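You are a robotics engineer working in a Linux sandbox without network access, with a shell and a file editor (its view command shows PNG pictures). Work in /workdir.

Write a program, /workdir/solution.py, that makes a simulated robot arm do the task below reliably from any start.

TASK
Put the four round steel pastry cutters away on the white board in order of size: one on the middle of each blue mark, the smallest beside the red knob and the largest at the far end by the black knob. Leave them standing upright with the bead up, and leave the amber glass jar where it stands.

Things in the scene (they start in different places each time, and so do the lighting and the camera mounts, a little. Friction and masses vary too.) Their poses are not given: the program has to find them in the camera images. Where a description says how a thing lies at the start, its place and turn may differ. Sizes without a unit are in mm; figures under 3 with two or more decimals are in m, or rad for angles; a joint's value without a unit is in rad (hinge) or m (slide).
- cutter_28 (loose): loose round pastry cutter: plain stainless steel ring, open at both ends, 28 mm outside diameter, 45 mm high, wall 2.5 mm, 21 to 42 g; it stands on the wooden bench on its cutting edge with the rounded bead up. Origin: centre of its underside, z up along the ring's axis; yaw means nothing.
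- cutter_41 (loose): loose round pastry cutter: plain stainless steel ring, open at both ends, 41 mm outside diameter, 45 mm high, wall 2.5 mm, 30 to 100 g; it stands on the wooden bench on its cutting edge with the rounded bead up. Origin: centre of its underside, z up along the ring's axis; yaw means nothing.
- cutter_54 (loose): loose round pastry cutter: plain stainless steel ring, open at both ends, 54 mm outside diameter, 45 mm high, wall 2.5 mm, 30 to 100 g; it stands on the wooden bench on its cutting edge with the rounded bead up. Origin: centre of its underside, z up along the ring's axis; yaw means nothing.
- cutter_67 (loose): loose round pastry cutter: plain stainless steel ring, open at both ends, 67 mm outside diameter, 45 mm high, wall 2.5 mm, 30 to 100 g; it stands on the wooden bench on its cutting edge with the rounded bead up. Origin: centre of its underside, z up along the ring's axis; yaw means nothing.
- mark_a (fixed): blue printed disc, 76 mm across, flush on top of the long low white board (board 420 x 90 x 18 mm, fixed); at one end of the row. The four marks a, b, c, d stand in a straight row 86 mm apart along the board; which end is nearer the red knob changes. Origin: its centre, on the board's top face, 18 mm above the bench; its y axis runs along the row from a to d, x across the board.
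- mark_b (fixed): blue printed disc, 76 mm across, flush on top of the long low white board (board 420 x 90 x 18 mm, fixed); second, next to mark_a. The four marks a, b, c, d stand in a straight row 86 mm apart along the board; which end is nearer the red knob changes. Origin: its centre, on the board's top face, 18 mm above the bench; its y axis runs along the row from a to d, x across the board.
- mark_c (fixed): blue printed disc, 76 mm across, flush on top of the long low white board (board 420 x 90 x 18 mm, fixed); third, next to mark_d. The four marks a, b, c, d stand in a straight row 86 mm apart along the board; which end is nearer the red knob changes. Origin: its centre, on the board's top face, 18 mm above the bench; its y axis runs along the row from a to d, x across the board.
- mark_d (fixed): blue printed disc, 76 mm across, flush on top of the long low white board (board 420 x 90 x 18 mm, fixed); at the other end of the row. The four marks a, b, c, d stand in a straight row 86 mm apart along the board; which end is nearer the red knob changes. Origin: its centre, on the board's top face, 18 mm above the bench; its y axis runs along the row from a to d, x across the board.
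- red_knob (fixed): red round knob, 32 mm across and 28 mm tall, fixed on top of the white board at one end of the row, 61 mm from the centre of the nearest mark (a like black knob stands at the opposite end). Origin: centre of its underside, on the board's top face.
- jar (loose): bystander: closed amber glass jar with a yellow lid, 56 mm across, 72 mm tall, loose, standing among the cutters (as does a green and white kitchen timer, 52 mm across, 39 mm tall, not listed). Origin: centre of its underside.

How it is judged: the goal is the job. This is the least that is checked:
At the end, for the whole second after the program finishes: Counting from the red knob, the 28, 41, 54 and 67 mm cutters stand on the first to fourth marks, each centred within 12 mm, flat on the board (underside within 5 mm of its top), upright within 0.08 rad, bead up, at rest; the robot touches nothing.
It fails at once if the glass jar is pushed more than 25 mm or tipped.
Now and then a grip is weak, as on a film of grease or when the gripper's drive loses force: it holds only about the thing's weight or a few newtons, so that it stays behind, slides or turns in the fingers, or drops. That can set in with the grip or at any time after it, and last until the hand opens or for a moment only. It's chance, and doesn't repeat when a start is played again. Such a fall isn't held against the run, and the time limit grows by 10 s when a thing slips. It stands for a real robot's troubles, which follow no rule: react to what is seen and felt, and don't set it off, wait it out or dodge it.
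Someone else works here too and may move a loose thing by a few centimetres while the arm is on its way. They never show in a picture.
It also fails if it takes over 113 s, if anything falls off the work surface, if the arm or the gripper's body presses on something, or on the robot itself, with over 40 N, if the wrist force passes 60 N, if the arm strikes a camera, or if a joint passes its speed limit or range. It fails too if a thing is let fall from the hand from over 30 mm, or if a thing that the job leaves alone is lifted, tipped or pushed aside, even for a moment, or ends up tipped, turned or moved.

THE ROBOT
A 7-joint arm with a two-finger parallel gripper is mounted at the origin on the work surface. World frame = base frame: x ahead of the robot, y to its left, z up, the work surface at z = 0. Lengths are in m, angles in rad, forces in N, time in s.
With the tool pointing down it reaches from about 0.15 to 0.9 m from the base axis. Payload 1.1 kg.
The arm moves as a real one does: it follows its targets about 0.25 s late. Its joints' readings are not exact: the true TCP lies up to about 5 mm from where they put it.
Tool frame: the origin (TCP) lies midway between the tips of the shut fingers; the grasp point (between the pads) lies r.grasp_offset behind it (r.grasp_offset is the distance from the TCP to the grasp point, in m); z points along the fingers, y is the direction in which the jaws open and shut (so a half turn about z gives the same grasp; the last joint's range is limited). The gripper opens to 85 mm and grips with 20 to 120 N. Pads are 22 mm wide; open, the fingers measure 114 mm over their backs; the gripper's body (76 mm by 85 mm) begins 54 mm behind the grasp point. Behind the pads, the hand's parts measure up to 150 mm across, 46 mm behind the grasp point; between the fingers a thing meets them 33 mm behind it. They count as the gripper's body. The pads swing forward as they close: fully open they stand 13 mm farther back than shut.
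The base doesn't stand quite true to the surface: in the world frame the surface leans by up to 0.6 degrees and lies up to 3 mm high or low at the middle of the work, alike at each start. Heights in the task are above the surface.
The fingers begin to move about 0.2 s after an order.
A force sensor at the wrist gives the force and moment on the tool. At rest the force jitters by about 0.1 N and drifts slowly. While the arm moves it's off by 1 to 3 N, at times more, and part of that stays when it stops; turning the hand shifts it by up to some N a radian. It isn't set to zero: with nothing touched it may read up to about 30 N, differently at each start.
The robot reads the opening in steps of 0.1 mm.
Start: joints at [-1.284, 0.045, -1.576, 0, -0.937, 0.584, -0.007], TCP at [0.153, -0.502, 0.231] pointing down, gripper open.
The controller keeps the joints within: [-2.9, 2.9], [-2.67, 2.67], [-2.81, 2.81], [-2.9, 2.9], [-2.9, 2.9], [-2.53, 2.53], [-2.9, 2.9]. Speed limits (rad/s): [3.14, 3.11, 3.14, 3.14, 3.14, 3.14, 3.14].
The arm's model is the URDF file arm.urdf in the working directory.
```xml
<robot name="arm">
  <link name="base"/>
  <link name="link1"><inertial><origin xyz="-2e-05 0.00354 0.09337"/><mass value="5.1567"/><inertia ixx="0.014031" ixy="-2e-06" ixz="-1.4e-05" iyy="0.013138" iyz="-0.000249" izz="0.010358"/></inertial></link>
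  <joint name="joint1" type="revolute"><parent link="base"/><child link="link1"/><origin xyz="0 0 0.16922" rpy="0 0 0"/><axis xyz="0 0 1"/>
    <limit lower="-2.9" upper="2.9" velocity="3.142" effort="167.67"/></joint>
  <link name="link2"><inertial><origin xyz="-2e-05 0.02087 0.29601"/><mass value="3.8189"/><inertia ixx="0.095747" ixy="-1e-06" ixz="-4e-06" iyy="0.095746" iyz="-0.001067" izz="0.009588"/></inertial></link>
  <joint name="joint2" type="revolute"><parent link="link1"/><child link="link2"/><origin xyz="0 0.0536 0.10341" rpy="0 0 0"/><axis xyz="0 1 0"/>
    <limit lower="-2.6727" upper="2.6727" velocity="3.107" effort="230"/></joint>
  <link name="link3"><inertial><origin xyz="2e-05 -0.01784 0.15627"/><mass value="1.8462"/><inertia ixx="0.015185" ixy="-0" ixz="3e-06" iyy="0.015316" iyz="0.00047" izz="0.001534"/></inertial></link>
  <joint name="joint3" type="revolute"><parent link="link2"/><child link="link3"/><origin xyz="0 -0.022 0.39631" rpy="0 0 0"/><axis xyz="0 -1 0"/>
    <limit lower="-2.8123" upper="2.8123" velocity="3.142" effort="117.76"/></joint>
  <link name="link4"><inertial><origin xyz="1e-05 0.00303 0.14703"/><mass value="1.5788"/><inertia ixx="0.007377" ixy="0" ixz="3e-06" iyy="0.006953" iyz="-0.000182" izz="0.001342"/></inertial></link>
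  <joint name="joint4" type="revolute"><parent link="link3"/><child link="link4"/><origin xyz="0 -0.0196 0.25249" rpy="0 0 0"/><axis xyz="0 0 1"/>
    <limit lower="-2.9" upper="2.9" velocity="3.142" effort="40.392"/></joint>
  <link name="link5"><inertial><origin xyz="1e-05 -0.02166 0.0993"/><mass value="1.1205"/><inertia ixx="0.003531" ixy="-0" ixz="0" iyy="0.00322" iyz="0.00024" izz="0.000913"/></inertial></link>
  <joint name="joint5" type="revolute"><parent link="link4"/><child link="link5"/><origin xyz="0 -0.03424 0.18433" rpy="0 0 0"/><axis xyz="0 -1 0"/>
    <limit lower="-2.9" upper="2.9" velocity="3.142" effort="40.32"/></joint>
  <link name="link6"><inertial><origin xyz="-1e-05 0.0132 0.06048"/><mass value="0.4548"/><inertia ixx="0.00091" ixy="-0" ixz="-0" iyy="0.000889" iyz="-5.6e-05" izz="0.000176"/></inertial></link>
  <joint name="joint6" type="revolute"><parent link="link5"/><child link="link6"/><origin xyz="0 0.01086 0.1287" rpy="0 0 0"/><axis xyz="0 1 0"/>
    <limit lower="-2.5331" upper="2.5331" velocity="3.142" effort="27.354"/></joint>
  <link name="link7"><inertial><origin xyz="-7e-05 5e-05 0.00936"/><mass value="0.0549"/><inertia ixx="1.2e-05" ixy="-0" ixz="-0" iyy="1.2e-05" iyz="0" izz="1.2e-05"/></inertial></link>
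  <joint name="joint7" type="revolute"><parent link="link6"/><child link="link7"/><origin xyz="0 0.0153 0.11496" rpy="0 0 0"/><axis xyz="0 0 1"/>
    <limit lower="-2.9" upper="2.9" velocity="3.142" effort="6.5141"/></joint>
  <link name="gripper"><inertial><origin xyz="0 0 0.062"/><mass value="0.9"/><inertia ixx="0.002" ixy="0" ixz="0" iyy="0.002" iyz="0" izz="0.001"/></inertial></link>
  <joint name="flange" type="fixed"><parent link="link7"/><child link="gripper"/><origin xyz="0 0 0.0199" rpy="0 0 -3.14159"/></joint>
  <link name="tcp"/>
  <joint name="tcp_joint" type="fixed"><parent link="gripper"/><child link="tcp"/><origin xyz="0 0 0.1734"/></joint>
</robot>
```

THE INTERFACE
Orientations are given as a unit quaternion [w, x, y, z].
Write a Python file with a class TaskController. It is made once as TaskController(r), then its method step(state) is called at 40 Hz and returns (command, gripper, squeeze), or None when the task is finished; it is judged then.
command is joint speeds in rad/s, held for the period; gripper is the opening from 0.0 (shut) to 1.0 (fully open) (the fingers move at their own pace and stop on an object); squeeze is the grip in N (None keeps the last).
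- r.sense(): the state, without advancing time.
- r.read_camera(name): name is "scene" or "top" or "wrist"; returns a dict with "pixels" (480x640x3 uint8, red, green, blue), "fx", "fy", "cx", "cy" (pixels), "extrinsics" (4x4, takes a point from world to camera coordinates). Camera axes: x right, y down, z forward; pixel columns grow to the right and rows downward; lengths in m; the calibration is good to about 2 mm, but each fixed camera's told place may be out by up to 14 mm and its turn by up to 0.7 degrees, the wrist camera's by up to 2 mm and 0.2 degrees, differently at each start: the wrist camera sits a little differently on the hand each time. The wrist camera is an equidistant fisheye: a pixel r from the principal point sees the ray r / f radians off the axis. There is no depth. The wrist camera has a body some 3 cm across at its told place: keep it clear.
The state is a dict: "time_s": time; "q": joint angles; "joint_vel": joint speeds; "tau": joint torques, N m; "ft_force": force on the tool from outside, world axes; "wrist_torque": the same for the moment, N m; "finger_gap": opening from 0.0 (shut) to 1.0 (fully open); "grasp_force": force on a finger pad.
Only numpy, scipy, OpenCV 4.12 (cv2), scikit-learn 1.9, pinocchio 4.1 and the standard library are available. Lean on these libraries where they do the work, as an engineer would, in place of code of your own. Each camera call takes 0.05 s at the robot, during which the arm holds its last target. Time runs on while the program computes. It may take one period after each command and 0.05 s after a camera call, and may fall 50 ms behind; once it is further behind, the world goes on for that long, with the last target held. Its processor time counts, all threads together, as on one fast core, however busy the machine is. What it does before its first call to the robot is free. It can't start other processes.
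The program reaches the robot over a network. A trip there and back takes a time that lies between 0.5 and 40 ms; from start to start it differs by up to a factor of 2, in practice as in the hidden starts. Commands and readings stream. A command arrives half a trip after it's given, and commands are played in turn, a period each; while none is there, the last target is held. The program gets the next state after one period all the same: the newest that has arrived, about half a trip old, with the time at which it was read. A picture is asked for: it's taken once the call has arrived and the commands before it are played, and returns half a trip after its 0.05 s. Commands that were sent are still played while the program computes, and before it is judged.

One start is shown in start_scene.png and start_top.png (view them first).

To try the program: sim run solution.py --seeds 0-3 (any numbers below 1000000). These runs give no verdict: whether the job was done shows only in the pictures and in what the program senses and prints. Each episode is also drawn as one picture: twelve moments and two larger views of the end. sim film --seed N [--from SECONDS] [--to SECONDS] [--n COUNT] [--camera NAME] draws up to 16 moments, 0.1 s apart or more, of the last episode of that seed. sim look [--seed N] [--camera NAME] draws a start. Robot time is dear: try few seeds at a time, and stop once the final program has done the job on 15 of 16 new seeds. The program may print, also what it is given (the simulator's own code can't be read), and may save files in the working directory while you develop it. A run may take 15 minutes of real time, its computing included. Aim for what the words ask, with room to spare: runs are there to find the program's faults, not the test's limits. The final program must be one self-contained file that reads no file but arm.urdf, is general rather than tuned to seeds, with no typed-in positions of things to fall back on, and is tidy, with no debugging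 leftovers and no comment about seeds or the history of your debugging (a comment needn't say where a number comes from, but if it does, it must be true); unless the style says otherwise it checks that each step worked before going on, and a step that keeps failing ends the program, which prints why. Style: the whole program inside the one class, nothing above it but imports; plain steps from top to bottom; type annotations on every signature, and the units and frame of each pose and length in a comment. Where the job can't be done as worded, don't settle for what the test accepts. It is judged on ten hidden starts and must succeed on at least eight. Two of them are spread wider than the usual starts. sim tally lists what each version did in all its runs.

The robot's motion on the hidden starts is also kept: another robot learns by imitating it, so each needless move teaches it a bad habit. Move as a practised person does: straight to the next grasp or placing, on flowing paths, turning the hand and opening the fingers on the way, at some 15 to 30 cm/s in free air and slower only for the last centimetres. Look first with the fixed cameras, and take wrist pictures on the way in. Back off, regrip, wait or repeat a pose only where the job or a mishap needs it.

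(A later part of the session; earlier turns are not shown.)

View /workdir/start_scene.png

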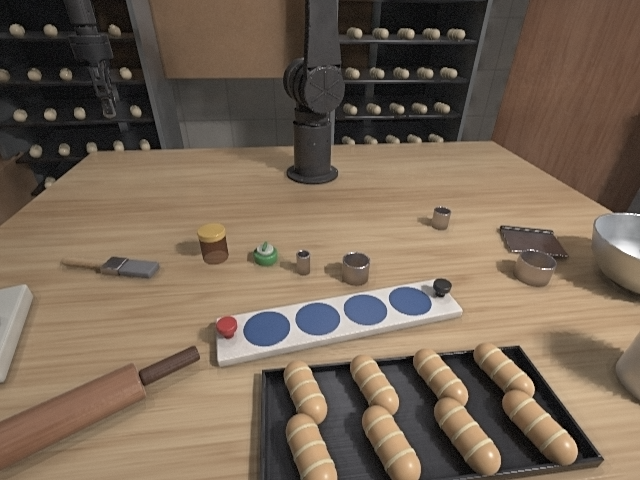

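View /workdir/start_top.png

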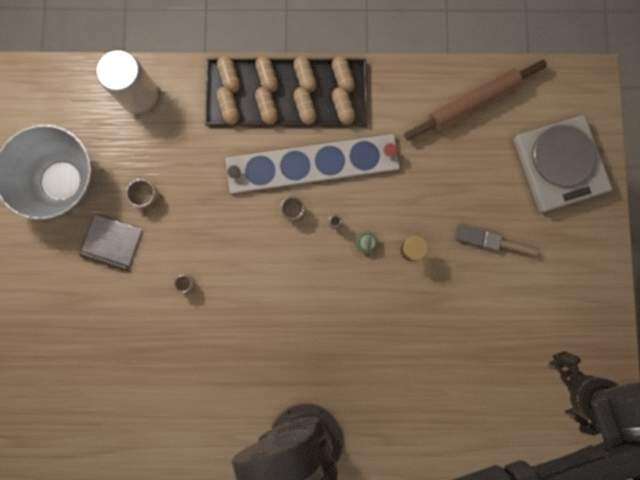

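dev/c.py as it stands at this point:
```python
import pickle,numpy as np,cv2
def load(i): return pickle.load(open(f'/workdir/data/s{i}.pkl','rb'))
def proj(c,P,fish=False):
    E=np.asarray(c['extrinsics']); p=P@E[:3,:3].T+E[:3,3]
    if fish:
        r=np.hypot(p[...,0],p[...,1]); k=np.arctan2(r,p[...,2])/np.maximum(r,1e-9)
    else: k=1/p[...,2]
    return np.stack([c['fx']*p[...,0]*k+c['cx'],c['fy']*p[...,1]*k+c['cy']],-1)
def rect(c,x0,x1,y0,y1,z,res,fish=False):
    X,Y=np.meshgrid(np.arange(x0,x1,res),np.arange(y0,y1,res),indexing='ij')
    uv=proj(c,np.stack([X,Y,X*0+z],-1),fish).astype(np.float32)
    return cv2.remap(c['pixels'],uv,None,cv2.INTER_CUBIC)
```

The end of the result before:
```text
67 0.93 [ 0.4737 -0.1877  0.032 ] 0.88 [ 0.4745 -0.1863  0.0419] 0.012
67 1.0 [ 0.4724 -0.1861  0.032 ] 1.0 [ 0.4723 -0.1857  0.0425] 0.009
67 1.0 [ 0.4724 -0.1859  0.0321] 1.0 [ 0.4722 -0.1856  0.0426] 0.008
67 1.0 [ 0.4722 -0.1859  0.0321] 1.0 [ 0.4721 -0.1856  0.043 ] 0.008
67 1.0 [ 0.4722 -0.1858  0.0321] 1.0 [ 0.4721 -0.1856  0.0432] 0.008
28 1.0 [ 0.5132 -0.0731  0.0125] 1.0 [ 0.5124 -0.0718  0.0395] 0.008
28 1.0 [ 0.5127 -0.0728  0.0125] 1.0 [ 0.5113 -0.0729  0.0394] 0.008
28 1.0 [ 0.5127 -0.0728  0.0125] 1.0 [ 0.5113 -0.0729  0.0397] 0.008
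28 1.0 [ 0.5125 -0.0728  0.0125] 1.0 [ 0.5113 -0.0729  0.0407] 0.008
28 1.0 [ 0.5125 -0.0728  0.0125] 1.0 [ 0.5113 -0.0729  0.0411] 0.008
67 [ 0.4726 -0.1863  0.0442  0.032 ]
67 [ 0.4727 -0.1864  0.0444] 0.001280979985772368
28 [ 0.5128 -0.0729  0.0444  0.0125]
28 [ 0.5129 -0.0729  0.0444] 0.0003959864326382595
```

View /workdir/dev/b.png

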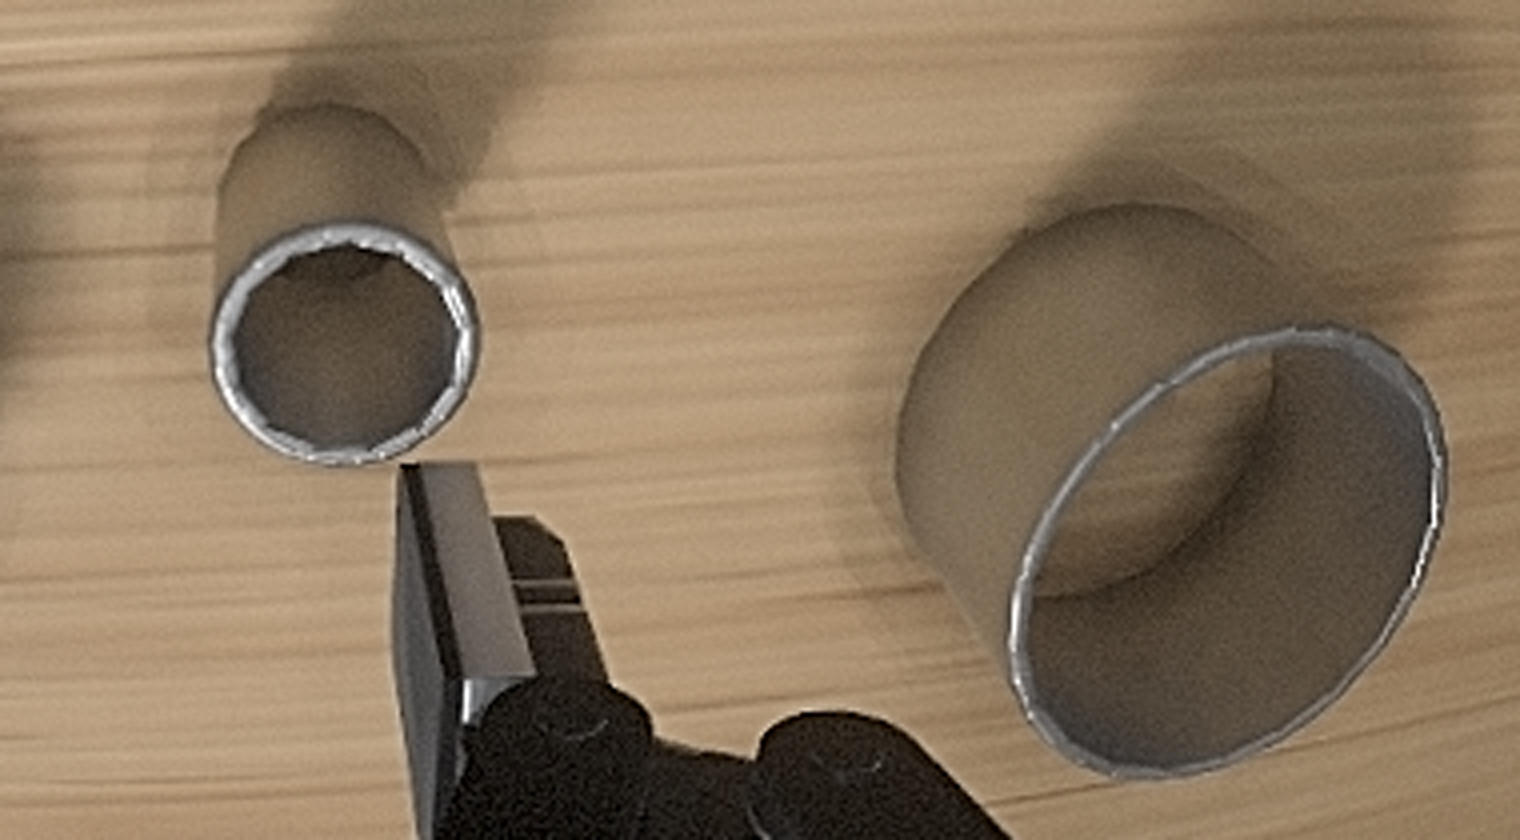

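```bash
cd /workdir; cat > solution.py <<'E'
from collections.abc import Generator
from itertools import permutations
from typing import Any

import cv2
import numpy as np
import pinocchio as pin
from scipy.ndimage import gaussian_filter1d
from scipy.optimize import least_squares


class TaskController:
    """Puts four pastry cutters on the board's marks, smallest by the red knob.

    Lengths are in m, angles in rad, times in s and forces in N. Points are in
    the world frame unless a comment says otherwise. A hand pose is
    [x, y, z, yaw, tilt]: the TCP, the heading of the tool's x axis (the
    camera's side) and the lean about the jaw axis (0 points straight down).
    Steps that take time are generators that yield one command per period.
    """

    # Loose things, by index: the cutters from small to large, the jar, the timer.
    CUTTERS = (0, 1, 2, 3)
    JAR, TIMER = 4, 5
    RADIUS = np.array([0.014, 0.0205, 0.027, 0.0335, 0.028, 0.026])  # m
    HEIGHT = np.array([0.045, 0.045, 0.045, 0.045, 0.072, 0.039])  # m
    # The circle each is recognised by: its look, radius and height over the underside.
    CIRCLE_LOOK = ("bead", "bead", "bead", "bead", "yellow", "green")
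    CIRCLE_RADIUS = np.array([0.0125, 0.019, 0.0255, 0.032, 0.028, 0.026])  # m
    CIRCLE_HEIGHT = np.array([0.044, 0.044, 0.044, 0.044, 0.068, 0.014])  # m

    BOARD_HEIGHT = 0.018  # m above the bench
    MARK_RADIUS = 0.038  # m
    MARK_ALONG = (np.arange(4) - 1.5) * 0.086  # m from the board's middle, red to black
    KNOB_ALONG = np.array([-0.19, 0.19])  # m, likewise
    KNOB_RADIUS, KNOB_HEIGHT = 0.016, 0.028  # m, the height above the board

    BENCH_MIDDLE = np.array([0.5, 0.0, 0.0])  # m, world: middle of the area searched
    BENCH_HALF = np.array([0.36, 0.62])  # m along world x and y: half of that area

    PERIOD = 0.025  # s
    SPEED, ACCEL = 0.28, 0.7  # m/s, m/s^2
    TURN_LEVER = 0.18  # m of travel that take as long as 1 rad of turning
    GRIP_DEPTH = 0.023  # m that the fingertips reach below the rim
    PLAY = 0.009  # m between each open pad and the cutter
    LOOK_HEIGHT = 0.125  # m, world z of the TCP when travelling empty
    SQUEEZE = 40.0  # N
    TOLERANCE = 0.007  # m off its mark at which a cutter is placed anew
    TRIES = 4  # per cutter
    UP = np.array([0.0, 0.0, 1.0])

    class Mishap(Exception):
        """A step did not work and may be tried again."""

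    class GiveUp(Exception):
        """The job cannot go on."""

    def __init__(self, r: Any) -> None:
        cv2.setNumThreads(1)
        self.robot = r
        self.model = pin.buildModelFromUrdf("arm.urdf")
        self.data = self.model.createData()
        self.tcp_frame = self.model.getFrameId("tcp")
        self.state = r.sense()
        self.q_rest = np.array(self.state["q"])  # rad, preferred posture
        self.q = self.q_rest.copy()  # rad, commanded joints
        start = self.tool()
        yaw = np.arctan2(start.rotation[1, 0], start.rotation[0, 0])
        self.pose = np.r_[start.translation, yaw, 0.0]  # commanded hand pose
        self.goal = self.pose.copy()  # hand pose once all strokes are played
        self.strokes = []
        self.clock = 0.0  # s of commands given
        self.opening = 0.085  # m, commanded
        self.job = self.run()

    def step(self, state: dict) -> tuple[np.ndarray, float, float] | None:
        self.state = state
        return next(self.job, None)

    # ------------------------------------------------------------------ the job

    def run(self) -> Generator:
        try:
            self.survey()
            tries = [0] * 4
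            while left := [i for i in self.CUTTERS if not self.is_home(i)]:
                i = self.choose_next(left)
                name = f"the {self.RADIUS[i] * 2000:.0f} mm cutter"
                tries[i] += 1
                if tries[i] > self.TRIES:
                    raise self.GiveUp(f"{name} is not on its mark after {self.TRIES} tries")
                try:
                    yield from self.reach(i)
                    yield from self.grip(i)
                    yield from self.carry(i)
                    yield from self.set_down(i)
                    yield from self.let_go(i)
                except self.Mishap as mishap:
                    print(f"Mishap with {name}: {mishap}")
                    yield from self.recover(i)
            print("All four cutters stand on their marks.")
        except self.GiveUp as reason:
            print(f"Stopped: {reason}")
        yield from self.play(self.end_time() + 0.3)

    def choose_next(self, left: list[int]) -> int:
        """The first cutter of the shortest round, putting off a hemmed-in one."""
        marks = self.on_board(self.MARK_ALONG)

        def length(order: tuple[int, ...]) -> float:
            starts = np.vstack([self.goal[:3], marks[list(order[:-1])]])
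            return np.linalg.norm((self.where[list(order)] - starts)[:, :2], axis=1).sum()

        tight = {i: max(0.0, 0.008 - self.choose_yaw(i, self.where[i])[1]) for i in left}
        return min(permutations(left), key=lambda o: length(o) + 100 * tight[o[0]])[0]

    def reach(self, i: int) -> Generator:
        """Bring the open fingers around cutter i, correcting from wrist pictures."""
        yaw, _ = self.choose_yaw(i, self.where[i])
        self.move(z=self.LOOK_HEIGHT)
        if self.pose[2] < self.LOOK_HEIGHT:
            yield from self.play(self.end_time() - 0.3)
        self.opening = 2 * (self.RADIUS[i] + self.PLAY)
        end = self.move(xy=self.where[i], yaw=yaw)
        yield from self.play(end - 0.22)
        if i not in self.look():
            yield from self.play(end + 0.15)
            if i not in self.look():
                raise self.Mishap("it is not where it was seen")

        # Sink to just above the rim, then look once more in case it was moved.
        for _ in range(self.TRIES):
            aim = self.where[i].copy()
            yaw, room = self.choose_yaw(i, aim)
            if room < 0.0:
                raise self.Mishap("there is no room for the fingers")
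            yield from self.play(self.move(xy=aim, yaw=yaw) - 0.4)
            end = self.move(z=self.grip_height(i) + self.GRIP_DEPTH + 0.02)
            yield from self.play(end - 0.12, guard=True)
            if i not in self.look():
                raise self.Mishap("it was lost from sight")
            moved = np.linalg.norm((self.where[i] - aim)[:2]) > 0.006
            if not moved and self.room(i, self.where[i], np.array([yaw]))[0] > 0.0:
                break
            yield from self.play(self.move(z=0.095) - 0.15)
        else:
            raise self.Mishap("it keeps moving")
        self.move(xy=self.where[i])
        yield from self.play(self.move(z=self.grip_height(i), speed=0.1), guard=True)

    def grip(self, i: int) -> Generator:
        """Close on cutter i and check the width and force of the grip."""
        self.opening = 0.0
        deadline, firm = self.clock + 1.5, 0
        while firm < 3:
            yield self.command()
            fits = abs(self.gap() - 2 * self.RADIUS[i]) < 0.004
            firm = firm + 1 if fits and self.state["grasp_force"] > 10.0 else 0
            if self.clock > deadline or self.gap() < 2 * self.RADIUS[i] - 0.006:
                raise self.Mishap("the fingers found no firm hold")

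    def carry(self, i: int) -> Generator:
        """Lift cutter i clear of what lies on the way and take it over its mark."""
        mark = self.on_board(self.MARK_ALONG)[i]
        yaw, _ = self.choose_yaw(i, mark)
        lift = self.highest_between(i, self.where[i], mark) + 0.027 - self.where[i, 2]
        end = self.move(z=self.goal[2] + lift)
        yield from self.play((self.clock + end) / 2, held=i)
        end = self.move(xy=mark, yaw=yaw)
        yield from self.play(end - 0.22, held=i, guard=True)

    def set_down(self, i: int) -> Generator:
        """Line the held cutter up with its mark and lower it until it is felt to stand."""
        hand = self.tool()
        view = self.robot.read_camera("wrist")
        self.find_board(view)
        # Underside of the cutter in the tool frame: as gripped, or as now seen.
        foot = np.array([0.0, 0.0, self.grip_height(i) - self.where[i, 2]])
        seen = self.measure_cutter(view, i, hand.act(foot), 0.02)
        if seen is not None:
            foot = hand.actInv(seen)
        target = self.on_board(self.MARK_ALONG)[i] - self.rotation(self.goal) @ foot
        yield from self.play(self.move(xy=target) - 0.25, held=i)
        yield from self.play(self.move(z=target[2] + 0.003, speed=0.15), held=i, guard=True)
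        yield from self.touch_down(i)

    def touch_down(self, i: int) -> Generator:
        """Creep down until the wrist feels the held cutter stand."""
        unloaded = self.state["ft_force"][2]
        end = self.move(z=self.goal[2] - 0.014, speed=0.012)
        while self.state["ft_force"][2] - unloaded < 4.0:
            if self.clock > end + 0.3:
                raise self.Mishap("no surface was felt under it")
            yield from self.play(self.clock + self.PERIOD, held=i)
        self.halt()

    def let_go(self, i: int) -> Generator:
        """Open, rise, and check on the way up that cutter i stands on its mark."""
        self.where[i] = self.on_board(self.MARK_ALONG)[i]
        yield from self.open_fingers(i)
        end = self.move(z=self.LOOK_HEIGHT)
        yield from self.play(end - 0.3)
        if i not in self.look():
            raise self.Mishap("it is not seen standing on its mark")

    def open_fingers(self, i: int) -> Generator:
        self.opening = 2 * (self.RADIUS[i] + self.PLAY)
        deadline = self.clock + 2.0
        while self.gap() < 2 * self.RADIUS[i] + 0.002:
            if self.clock > deadline:
                raise self.GiveUp("the gripper does not open")
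            yield self.command()

    def recover(self, i: int) -> Generator:
        self.halt()
        yield from self.open_fingers(i)
        yield from self.play(self.move(z=self.LOOK_HEIGHT) + 0.3)
        self.look()

    # ----------------------------------------------------------------- geometry

    def on_board(self, along: np.ndarray, board: np.ndarray | None = None) -> np.ndarray:
        """World points on the board's top, `along` m from its middle."""
        board = self.board if board is None else board
        return board[:3] + np.outer(along, [np.cos(board[3]), np.sin(board[3]), 0.0])

    def is_home(self, i: int) -> bool:
        offset = self.where[i] - self.on_board(self.MARK_ALONG)[i]
        return np.linalg.norm(offset[:2]) < self.TOLERANCE

    def grip_height(self, i: int) -> float:
        """World z of the TCP for gripping cutter i; parted pads stand short of the TCP."""
        setback = 0.013 * (2 * self.RADIUS[i] / 0.085) ** 3
        return self.where[i, 2] + self.HEIGHT[i] - self.GRIP_DEPTH - setback

    def obstacles(self, i: int) -> np.ndarray:
        """Rows of [x, y, z of the top, radius] for the knobs and all loose things but i."""
        things = np.c_[self.where + np.outer(self.HEIGHT, self.UP), self.RADIUS]
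        knobs = self.on_board(self.KNOB_ALONG) + self.KNOB_HEIGHT * self.UP
        return np.vstack([np.delete(things, i, axis=0), np.c_[knobs, [self.KNOB_RADIUS] * 2]])

    def highest_between(self, i: int, start: np.ndarray, end: np.ndarray) -> float:
        """World z of the highest top near the straight way of cutter i."""
        things = self.obstacles(i)
        way = np.linspace(start[:2], end[:2], 60)
        distance = np.linalg.norm(things[:, None, :2] - way, axis=2).min(axis=1)
        near = distance - things[:, 3] < self.RADIUS[i] + 0.06
        return things[near, 2].max(initial=self.board[2])

    def hand_gaps(self, i: int, foot: np.ndarray, yaws: np.ndarray, things: np.ndarray) -> np.ndarray:
        """Per yaw, the least gap from `things` to the hand open around cutter i at `foot`."""
        above_tips = things[:, 2] - (foot[2] + self.HEIGHT[i] - self.GRIP_DEPTH)
        # Half the hand's outline along tool x and y; it widens above the pads.
        half_x = np.interp(above_tips, [0.025, 0.05], [0.012, 0.02])
        half_y = np.interp(above_tips, [0.025, 0.05], [0.016, 0.033]) + self.RADIUS[i] + self.PLAY
        local = np.exp(-1j * yaws)[:, None] * ((things[:, :2] - foot[:2]) @ [1, 1j])
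        beyond = np.hypot(np.maximum(abs(local.real) - half_x, 0), np.maximum(abs(local.imag) - half_y, 0))
        return (beyond - things[:, 3]).min(axis=1, initial=1.0)

    def room(self, i: int, foot: np.ndarray, yaws: np.ndarray) -> np.ndarray:
        return self.hand_gaps(i, foot, yaws, self.obstacles(i))

    def choose_yaw(self, i: int, foot: np.ndarray) -> tuple[float, float]:
        """The yaw that leaves room around cutter i at `foot` for the least turn, and that room."""
        bearing = np.arctan2(foot[1], foot[0])
        yaws = self.goal[3] + np.radians(np.arange(-180, 181, 5))
        yaws = yaws[abs(yaws - bearing) < 2.2]
        room = self.room(i, foot, yaws)
        low = self.clutter + self.top_error()
        low = low[np.linalg.norm(low - foot, axis=1) < 0.1]
        low_room = self.hand_gaps(i, foot, yaws, np.c_[low, np.zeros(len(low))])
        cost = (200 * np.maximum(0.018 - room, 0) + 100 * np.maximum(0.01 - low_room, 0)
                + 0.5 * abs(yaws - self.goal[3]) + 0.2 * abs(yaws - bearing))
        return yaws[cost.argmin()], room[cost.argmin()]

    # ------------------------------------------------------------------- vision

    def survey(self) -> None:
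        """Find the board and the loose things in the top picture."""
        for _ in range(self.TRIES):
            view = self.robot.read_camera("top")
            try:
                self.board = self.board_from_top(view)  # [x, y, z of the top's middle, heading]
                self.where = self.things_from_top(view)  # centre of each thing's underside
                break
            except self.Mishap as mishap:
                print(f"Top picture: {mishap}")
        else:
            raise self.GiveUp("the scene was not recognised")
        self.top_board, self.top_where = self.board.copy(), self.where.copy()
        self.board_error = None  # m, world: wrist's place for the board less the top camera's
        self.thing_errors = {}  # the same for each thing, when the wrist first saw it

        # Whatever is much greyer than the wood is low clutter to keep the fingertips from.
        points = self.grid(self.BENCH_MIDDLE + 0.01 * self.UP, self.BENCH_HALF, 0.004)
        blue = np.nan_to_num(self.cue(self.sample(view, points), "blue"))
        grey = (blue > np.median(blue) + 0.22).astype(np.uint8)
        points = points[cv2.morphologyEx(grey, cv2.MORPH_OPEN, np.ones((3, 3))) > 0]
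        apart = np.linalg.norm(points[:, None, :2] - self.where[:, :2], axis=2) - self.RADIUS
        self.clutter = points[apart.min(axis=1) > 0.012]

    def board_from_top(self, view: dict) -> np.ndarray:
        """Four blue discs in a row; the heading runs from the red knob to the black."""
        points, score = self.circle_scores(view, self.BENCH_MIDDLE + self.BOARD_HEIGHT * self.UP,
                                           self.BENCH_HALF, self.MARK_RADIUS, "blue", 0.002)
        marks = []
        for _ in range(4):
            marks.append(points[score.argmax()])
            score[np.linalg.norm(points - marks[-1], axis=1) < 0.06] = -1.0
        dx, dy, x, y = cv2.fitLine(np.float32(marks)[:, :2], cv2.DIST_L2, 0, 0.001, 0.001).ravel()
        board = np.array([x, y, self.BOARD_HEIGHT, np.arctan2(dy, dx)])
        misfit = np.linalg.norm(self.on_board(self.MARK_ALONG, board)[:, None] - marks, axis=2)
        if misfit.min(axis=1).max() > 0.01:
            raise self.Mishap("no row of four marks")
        knobs = self.on_board(self.KNOB_ALONG, board) + self.KNOB_HEIGHT * self.UP
        red = [self.cue(self.sample(view, self.grid(k, 0.008, 0.002)), "red").mean() for k in knobs]
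        if not abs(red[0] - red[1]) > 0.1:
            raise self.Mishap("no red knob")
        board[3] += np.pi * (red[1] > red[0])
        return board

    def things_from_top(self, view: dict) -> np.ndarray:
        """The clearest thing is taken first, and its place is barred to the others."""
        maps = {i: self.circle_scores(view, self.BENCH_MIDDLE + self.CIRCLE_HEIGHT[i] * self.UP, self.BENCH_HALF,
                                      self.CIRCLE_RADIUS[i], self.CIRCLE_LOOK[i], 0.0015) for i in range(6)}
        x, y, _ = np.ascontiguousarray(maps[0][0].T, dtype=np.float32)
        free = np.ones(len(x), bool)
        for spot in self.on_board(np.r_[self.KNOB_ALONG, self.MARK_ALONG]):
            free &= (x - spot[0]) ** 2 + (y - spot[1]) ** 2 > self.MARK_RADIUS ** 2
        where = np.zeros((6, 3))
        while maps:
            i = max(maps, key=lambda k: (maps[k][1] * free).max())
            score = maps.pop(i)[1] * free
            if score.max() < 0.3:
                raise self.Mishap(f"nothing {self.RADIUS[i] * 2000:.0f} mm across")
            where[i, :2] = x[score.argmax()], y[score.argmax()]
            free &= (x - where[i, 0]) ** 2 + (y - where[i, 1]) ** 2 > (self.RADIUS[i] + 0.014) ** 2
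        return where

    def top_error(self) -> np.ndarray:
        """What to add to a point from the top camera to match the wrist camera (m, world)."""
        if self.board_error is not None:
            return self.board_error
        return np.median([np.zeros(3), *self.thing_errors.values()], axis=0)

    def look(self) -> set[int]:
        """Update the board and the things from a wrist picture; returns the things seen."""
        view = self.robot.read_camera("wrist")
        if self.board_error is None:
            self.find_board(view)
        seen = set()
        for i in range(6):
            rise = self.CIRCLE_HEIGHT[i] * self.UP
            if np.linalg.norm(self.where[i, :2] - self.pose[:2]) > 0.22:
                continue
            if i in self.CUTTERS:
                foot = self.measure_cutter(view, i, self.where[i], 0.08)
            else:
                points, score = self.circle_scores(view, self.where[i] + rise, 0.08, self.CIRCLE_RADIUS[i],
                                                   self.CIRCLE_LOOK[i], 0.002)
                foot = points[score.argmax()] - rise if score.max() > 0.55 else None
            if foot is not None:
                seen.add(i)
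                self.where[i] = foot
                self.thing_errors.setdefault(i, (foot - self.top_where[i]) * [1, 1, 0])
        for i in set(range(6)) - set(self.thing_errors):
            self.where[i] = self.top_where[i] + self.top_error()
        return seen

    def measure_cutter(self, view: dict, i: int, near: np.ndarray, reach: float) -> np.ndarray | None:
        """The underside of upright cutter i, sought within `reach` of `near`, from its bead."""
        radius, rise = self.CIRCLE_RADIUS[i], self.CIRCLE_HEIGHT[i] * self.UP
        points, score = self.circle_scores(view, near + rise, reach, radius, "bead", 0.0012)
        if score.max() < 0.3:
            return None
        guess = points[score.argmax()]
        rim = self.trace_circle(view, guess, radius, "bead")
        if len(rim) < 30:
            return None

        def misfit(centre: np.ndarray) -> np.ndarray:
            return np.linalg.norm(self.to_level(view, rim, centre[2]) - centre, axis=1) - radius

        fit = least_squares(misfit, guess, loss="cauchy", f_scale=0.0004, x_scale=0.001, max_nfev=15)
        if (abs(fit.fun) < 0.0006).sum() < 40 or abs(fit.x[2] - guess[2]) > 0.025:
            return None
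        return fit.x - rise

    def find_board(self, view: dict) -> None:
        """Refine the board's pose from the edges of the marks in a wrist picture."""
        start, reach = self.board.copy(), 0.036 if self.board_error is None else 0.01
        marks = self.on_board(self.MARK_ALONG)
        maps = [self.circle_scores(view, mark, reach, self.MARK_RADIUS, "blue", 0.002) for mark in marks]
        start[:3] += maps[0][0][sum(score for _, score in maps).argmax()] - marks[0]
        edges = [self.trace_circle(view, mark, self.MARK_RADIUS, "blue")
                 for mark in self.on_board(self.MARK_ALONG, start)]
        along, edge = np.repeat(self.MARK_ALONG, [len(e) for e in edges]), np.vstack(edges)
        if len(edge) < 40:
            return

        def misfit(board: np.ndarray) -> np.ndarray:
            spokes = self.to_level(view, edge, board[2]) - self.on_board(along, board)
            return np.r_[np.linalg.norm(spokes, axis=1) - self.MARK_RADIUS, 0.05 * (board[3] - start[3])]

        fit = least_squares(misfit, start, loss="cauchy", f_scale=0.0005, x_scale=0.001, max_nfev=15)
        if (abs(fit.fun) < 0.0008).sum() >= 40 and abs(fit.x[2] - self.BOARD_HEIGHT) < 0.015:
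            self.board = fit.x
            self.board_error = (fit.x - self.top_board)[:3] * [1, 1, 0]

    def circle_scores(self, view: dict, middle: np.ndarray, half: float | np.ndarray, radius: float,
                      look: str, cell: float) -> tuple[np.ndarray, np.ndarray]:
        """Level points around `middle`, and how well (up to 1) each centres such a circle."""
        width = 2.7 * cell if look == "bead" else 0.004  # m from the circle to its surroundings
        border = int((radius + 1.5 * width) / cell) + 2
        points = self.grid(middle, half + border * cell, cell)
        colour = cv2.GaussianBlur(self.sample(view, points), (3, 3), 0.7)
        points = points[border:-border, border:-border]
        cue, light = self.cue(colour, look), np.ascontiguousarray(colour[..., 2])

        def at(image: np.ndarray, distance: float, angle: float) -> np.ndarray:
            centre = ((image.shape[1] - 1) / 2 + distance / cell * np.sin(angle),
                      (image.shape[0] - 1) / 2 + distance / cell * np.cos(angle))
            return cv2.getRectSubPix(image, points.shape[1::-1], centre)

        score = np.zeros(points.shape[:2], np.float32)
        for angle in np.linspace(0, 2 * np.pi, 20, endpoint=False):
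            if look == "bead":  # lighter than the inside, greyer than both sides
                lighter = at(light, radius, angle) - at(light, radius - width, angle)
                greyer = at(cue, radius, angle) - np.maximum(at(cue, radius - 1.3 * width, angle) - 0.03,
                                                             at(cue, radius + 1.5 * width, angle))
                vote = ((lighter / 0.15).clip(-1, 1) + (greyer / 0.08).clip(-1, 1)) / 2
            else:  # more of the colour inside than outside
                vote = np.tanh((at(cue, radius - width, angle) - at(cue, radius + width, angle)) / 0.15)
            score += cv2.patchNaNs(vote, 0.0)
        return points.reshape(-1, 3), score.ravel() / 20

    def trace_circle(self, view: dict, centre: np.ndarray, radius: float, look: str) -> np.ndarray:
        """Level points where up to 72 spokes cross a bead's ridge or a disc's edge."""
        angles = np.linspace(0, 2 * np.pi, 72, endpoint=False)
        spokes = np.c_[np.cos(angles), np.sin(angles), np.zeros(72)]
        points = centre + spokes[:, None] * (radius + np.linspace(-0.007, 0.007, 71))[:, None]
        colour = self.sample(view, points)
        if look == "bead":
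            response = -50 * gaussian_filter1d(self.cue(colour, look) + 0.4 * colour[..., 2], 5, order=2)
        else:
            response = -7.5 * gaussian_filter1d(self.cue(colour, look), 3, order=1)
        clear = response.max(axis=1) > 0.08
        return points[np.arange(72), response.argmax(axis=1)][clear]

    @staticmethod
    def cue(colour: np.ndarray, look: str) -> np.ndarray:
        """How strongly log RGB values have a look, whatever their brightness."""
        red, green, blue = np.moveaxis(colour, -1, 0)
        if look == "bead":
            return -abs(blue - (red + green) / 2)
        more, less = {"blue": (blue, red), "red": (red, green), "green": (green, red), "yellow": (green, blue)}[look]
        return more - less

    @staticmethod
    def grid(middle: np.ndarray, half: float | np.ndarray, cell: float) -> np.ndarray:
        """A level grid of world points, `cell` apart, reaching `half` from `middle`."""
        nx, ny = np.round(np.broadcast_to(half, 2) / cell).astype(int)
        points = np.full((2 * nx + 1, 2 * ny + 1, 3), middle, np.float32)
        points[..., 0] += cell * np.arange(-nx, nx + 1)[:, None]
        points[..., 1] += cell * np.arange(-ny, ny + 1)
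        return points

    @staticmethod
    def sample(view: dict, points: np.ndarray) -> np.ndarray:
        """The picture's log RGB at a 2-D array of world points; NaN outside the picture."""
        x, y, z = cv2.split(cv2.transform(np.float32(points), np.asarray(view["extrinsics"])[:3]))
        off_axis = cv2.magnitude(x, y) + 1e-9
        scale = np.arctan2(off_axis, z) / off_axis if view["fisheye"] else 1 / z
        columns = np.float32(view["fx"] * x * scale + view["cx"])
        rows = np.float32(view["fy"] * y * scale + view["cy"])
        return cv2.remap(view["log"], columns, rows, cv2.INTER_LINEAR, borderValue=(np.nan,) * 3)

    @staticmethod
    def to_level(view: dict, points: np.ndarray, z: float) -> np.ndarray:
        """Slide world points along their lines of sight to world height z."""
        rays = points - view["eye"]
        return view["eye"] + rays * (z - view["eye"][2]) / rays[:, 2:]

    def picture(self, name: str) -> dict:
        view = dict(self.robot.read_camera(name))
        view["fisheye"] = name == "wrist"
        view["log"] = cv2.LUT(view["pixels"], np.log(np.arange(8, 264, dtype=np.float32)))
        view["eye"] = np.linalg.inv(view["extrinsics"])[:3, 3]  # m, world
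        return view

    # ------------------------------------------------------------------- motion

    def move(self, xy: np.ndarray | None = None, z: float | None = None, yaw: float | None = None,
             tilt: float | None = None, speed: float = SPEED) -> float:
        """Start a smooth stroke to the given parts of a hand pose; returns when it will end.

        Strokes add up, so one begun before another ends rounds the corner between them.
        """
        wanted = [*((None, None) if xy is None else xy[:2]), z, yaw, tilt]
        goal = np.array([old if new is None else new for old, new in zip(self.goal, wanted)])
        change, self.goal = goal - self.goal, goal
        length = max(np.linalg.norm(change[:3]), self.TURN_LEVER * np.linalg.norm(change[3:]))
        if length < 1e-6:
            return self.clock
        ramp = max(min(speed / self.ACCEL, np.sqrt(length / self.ACCEL)), 0.05)
        duration = max(length / speed, ramp) + ramp
        times = np.arange(self.PERIOD / 2, duration, self.PERIOD)
        pace = np.sin(np.pi / 2 * np.minimum(np.minimum(times, duration - times) / ramp, 1)) ** 2
        self.strokes.append(list(np.outer(pace / pace.sum(), change)))
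        return self.clock + len(times) * self.PERIOD

    def end_time(self) -> float:
        return self.clock + self.PERIOD * max(map(len, self.strokes), default=0)

    def halt(self) -> None:
        """Drop all strokes, and take back any descent the lagging arm has yet to make."""
        self.strokes, self.goal = [], self.pose.copy()
        self.move(z=max(self.pose[2], self.tool().translation[2]))

    def play(self, until: float, held: int | None = None, guard: bool = False) -> Generator:
        """Play the strokes, watching the grip on cutter `held` and, if asked, for a knock."""
        unloaded = np.array(self.state["ft_force"])
        while self.clock < until - 1e-6:
            yield self.command()
            if held is not None and self.gap() < 2 * self.RADIUS[held] - 0.005:
                raise self.Mishap("it slipped from the fingers")
            if guard and np.linalg.norm(self.state["ft_force"] - unloaded) > 10.0:
                raise self.Mishap("the hand met something")

    def command(self) -> tuple[np.ndarray, float, float]:
        """Advance the strokes by one period and turn the new pose into joint speeds."""
        self.clock += self.PERIOD
        self.pose = self.pose + sum(stroke.pop(0) for stroke in self.strokes)
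        self.strokes = [stroke for stroke in self.strokes if stroke]
        q = self.q + 0.01 * bool(self.strokes) * (self.q_rest - self.q) * [0, 0, 0, 1, 1, 1, 0]
        for _ in range(3):
            jacobian = pin.computeFrameJacobian(self.model, self.data, q, self.tcp_frame, pin.LOCAL_WORLD_ALIGNED)
            now = self.tool(q)
            error = np.r_[self.pose[:3] - now.translation, pin.log3(self.rotation(self.pose) @ now.rotation.T)]
            q = q + jacobian.T @ np.linalg.solve(jacobian @ jacobian.T + 1e-5 * np.eye(6), error)
            q = q.clip(self.model.lowerPositionLimit + 0.08, self.model.upperPositionLimit - 0.08)
        speeds = (q - self.q) / self.PERIOD
        speeds /= max(1.0, abs(speeds).max() / 2.4)
        self.q = self.q + speeds * self.PERIOD
        return speeds, min(self.opening / 0.085, 1.0), self.SQUEEZE

    @staticmethod
    def rotation(pose: np.ndarray) -> np.ndarray:
        """Tool axes in the world for a hand pose."""
        return pin.rpy.rpyToMatrix(np.pi, pose[4], pose[3])

    def tool(self, q: np.ndarray | None = None) -> pin.SE3:
        """The tool frame in the world, for joints q or else as measured."""
        pin.forwardKinematics(self.model, self.data, np.asarray(self.state["q"]) if q is None else q)
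        return pin.updateFramePlacement(self.model, self.data, self.tcp_frame).copy()

    def gap(self) -> float:
        """The measured opening, m."""
        return 0.085 * self.state["finger_gap"]
E
sed -i 's/view = self.robot.read_camera(/view = self.picture(/' solution.py
cat > dev/wrap.py <<'E'

import pickle, time
Base=TaskController
np.set_printoptions(precision=4,suppress=True,linewidth=170)
class TaskController(Base):
    def __init__(s,r):
        s.log=[];s.pics=[];s.ph='';s.id=None;s.ev=[]; super().__init__(r)
    def say(s,*a): s.ev.append(f"{s.state['time_s']:.2f} "+' '.join(map(str,a)))
    def picture(s,n):
        v=super().picture(n)
        if s.id is None: s.id=int(abs(v['extrinsics'][0][3])*1e9)%1000000; print('id',s.id)
        s.pics.append({**{k:x for k,x in v.items() if k!='log'},'t':s.state['time_s'],'ph':s.ph,'name':n,'q':s.state['q'],'where':getattr(s,'where',np.zeros(1)).copy(),'board':getattr(s,'board',np.zeros(1)).copy()}); return v
    def look(s,*a,**k):
        t=time.process_time(); r=super().look(*a,**k); s.say('look',s.ph,{i:s.where[i].round(4).tolist() for i in r},f'{time.process_time()-t:.3f}'); return r
    def find_board(s,v):
        b=s.board; r=super().find_board(v); s.say('board',s.board,b is not s.board); return r
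    def step(s,st):
        try: c=super().step(st)
        except Exception:
            import traceback; print(traceback.format_exc()); c=None
        s.log.append((st,s.pose.copy(),s.tool().translation.copy(),s.ph,s.opening))
        if c is None:
            print('off mm',(1000*np.linalg.norm((s.where[:4]-s.on_board(s.MARK_ALONG))[:,:2],axis=1)).round(1))
            s.ph='end'; s.picture('scene'); s.picture('top')
            pickle.dump((s.log,s.pics,s.ev),open(f'data/run_{s.id}.pkl','wb'))
        return c
def _w(n):
    f=getattr(Base,n)
    def g(s,*a,**k):
        s.ph=f'{n}{a[0] if a else ""}'; s.say(s.ph)
        try: return (yield from f(s,*a,**k))
        except Base.Mishap as e: s.say('MISHAP',e); print(f"  t={s.state['time_s']:.1f} {s.ph}"); raise
    setattr(TaskController,n,g)
for n in 'reach grip carry set_down touch_down let_go recover turn_over search'.split():
    if hasattr(Base,n): _w(n)
E
cat > dev/go.sh <<'E'
#!/bin/bash
cd /workdir; cat solution.py dev/wrap.py $2 > dev/logged.py; sim run dev/logged.py --seeds $1 > dev/p.log; sed 's/ (forces smoothed.*limit)//' dev/p.log
python - <<'P'
import re,os
for b in open('dev/p.log').read().split('seed ')[1:]:
    m=re.search(r'id (\d+)',b)
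    if m and os.path.exists(f'data/run_{m[1]}.pkl'): os.rename(f'data/run_{m[1]}.pkl',f"data/r{b.split(':')[0]}.pkl")
P
E
chmod +x dev/go.sh
cat > dev/off.py <<'E'
import sys,os,pickle,time,numpy as np,cv2
os.chdir('/workdir'); sys.path.insert(0,'.'); sys.dont_write_bytecode=True
from solution import TaskController as T
np.set_printoptions(precision=4,suppress=True,linewidth=170)
class R:
    def __init__(s,i): s.d=pickle.load(open(f'data/s{i}.pkl','rb')); s.grasp_offset=.0187
    def sense(s): return s.d['s']
    def read_camera(s,n): return s.d[n]
def run(i):
    log,pics,ev=pickle.load(open(f'data/r{i}.pkl','rb'))
    for v in pics: v['log']=np.log(v['pixels'].astype('f4')+8)
    return log,pics,ev
def sheet(ims,n=4,sc=.75,f='dev/a.png'):
    ims=[cv2.resize(np.ascontiguousarray(i[...,::-1]),None,fx=sc,fy=sc,interpolation=cv2.INTER_AREA) for i in ims]
    while len(ims)%n: ims.append(ims[0]*0)
    cv2.imwrite(f,np.vstack([np.hstack(ims[j:j+n]) for j in range(0,len(ims),n)]))
E
cd dev; python - <<'E'
from c import proj
from off import *
o=[]
for i in range(24):
    r=R(i);c=T(r);t=time.process_time();c.survey();t=time.process_time()-t
    im=r.d['top']['pixels'].copy()
    for p in proj(r.d['top'],c.clutter).astype(int)[::3]: cv2.circle(im,tuple(p),0,(0,255,255))
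    for k,p in enumerate(proj(r.d['top'],np.vstack([c.where+np.outer(c.CIRCLE_HEIGHT,c.UP),c.on_board(c.MARK_ALONG)[:1]]))): cv2.putText(im,'0123JTa'[k],(int(p[0])-5,int(p[1])+5),0,.5,(255,255,255),2)
    o.append(im[90:370,60:560])
print(t);sheet(o,4,1)
E
```

View /workdir/dev/a.png

```text
0.2335220910000002
```

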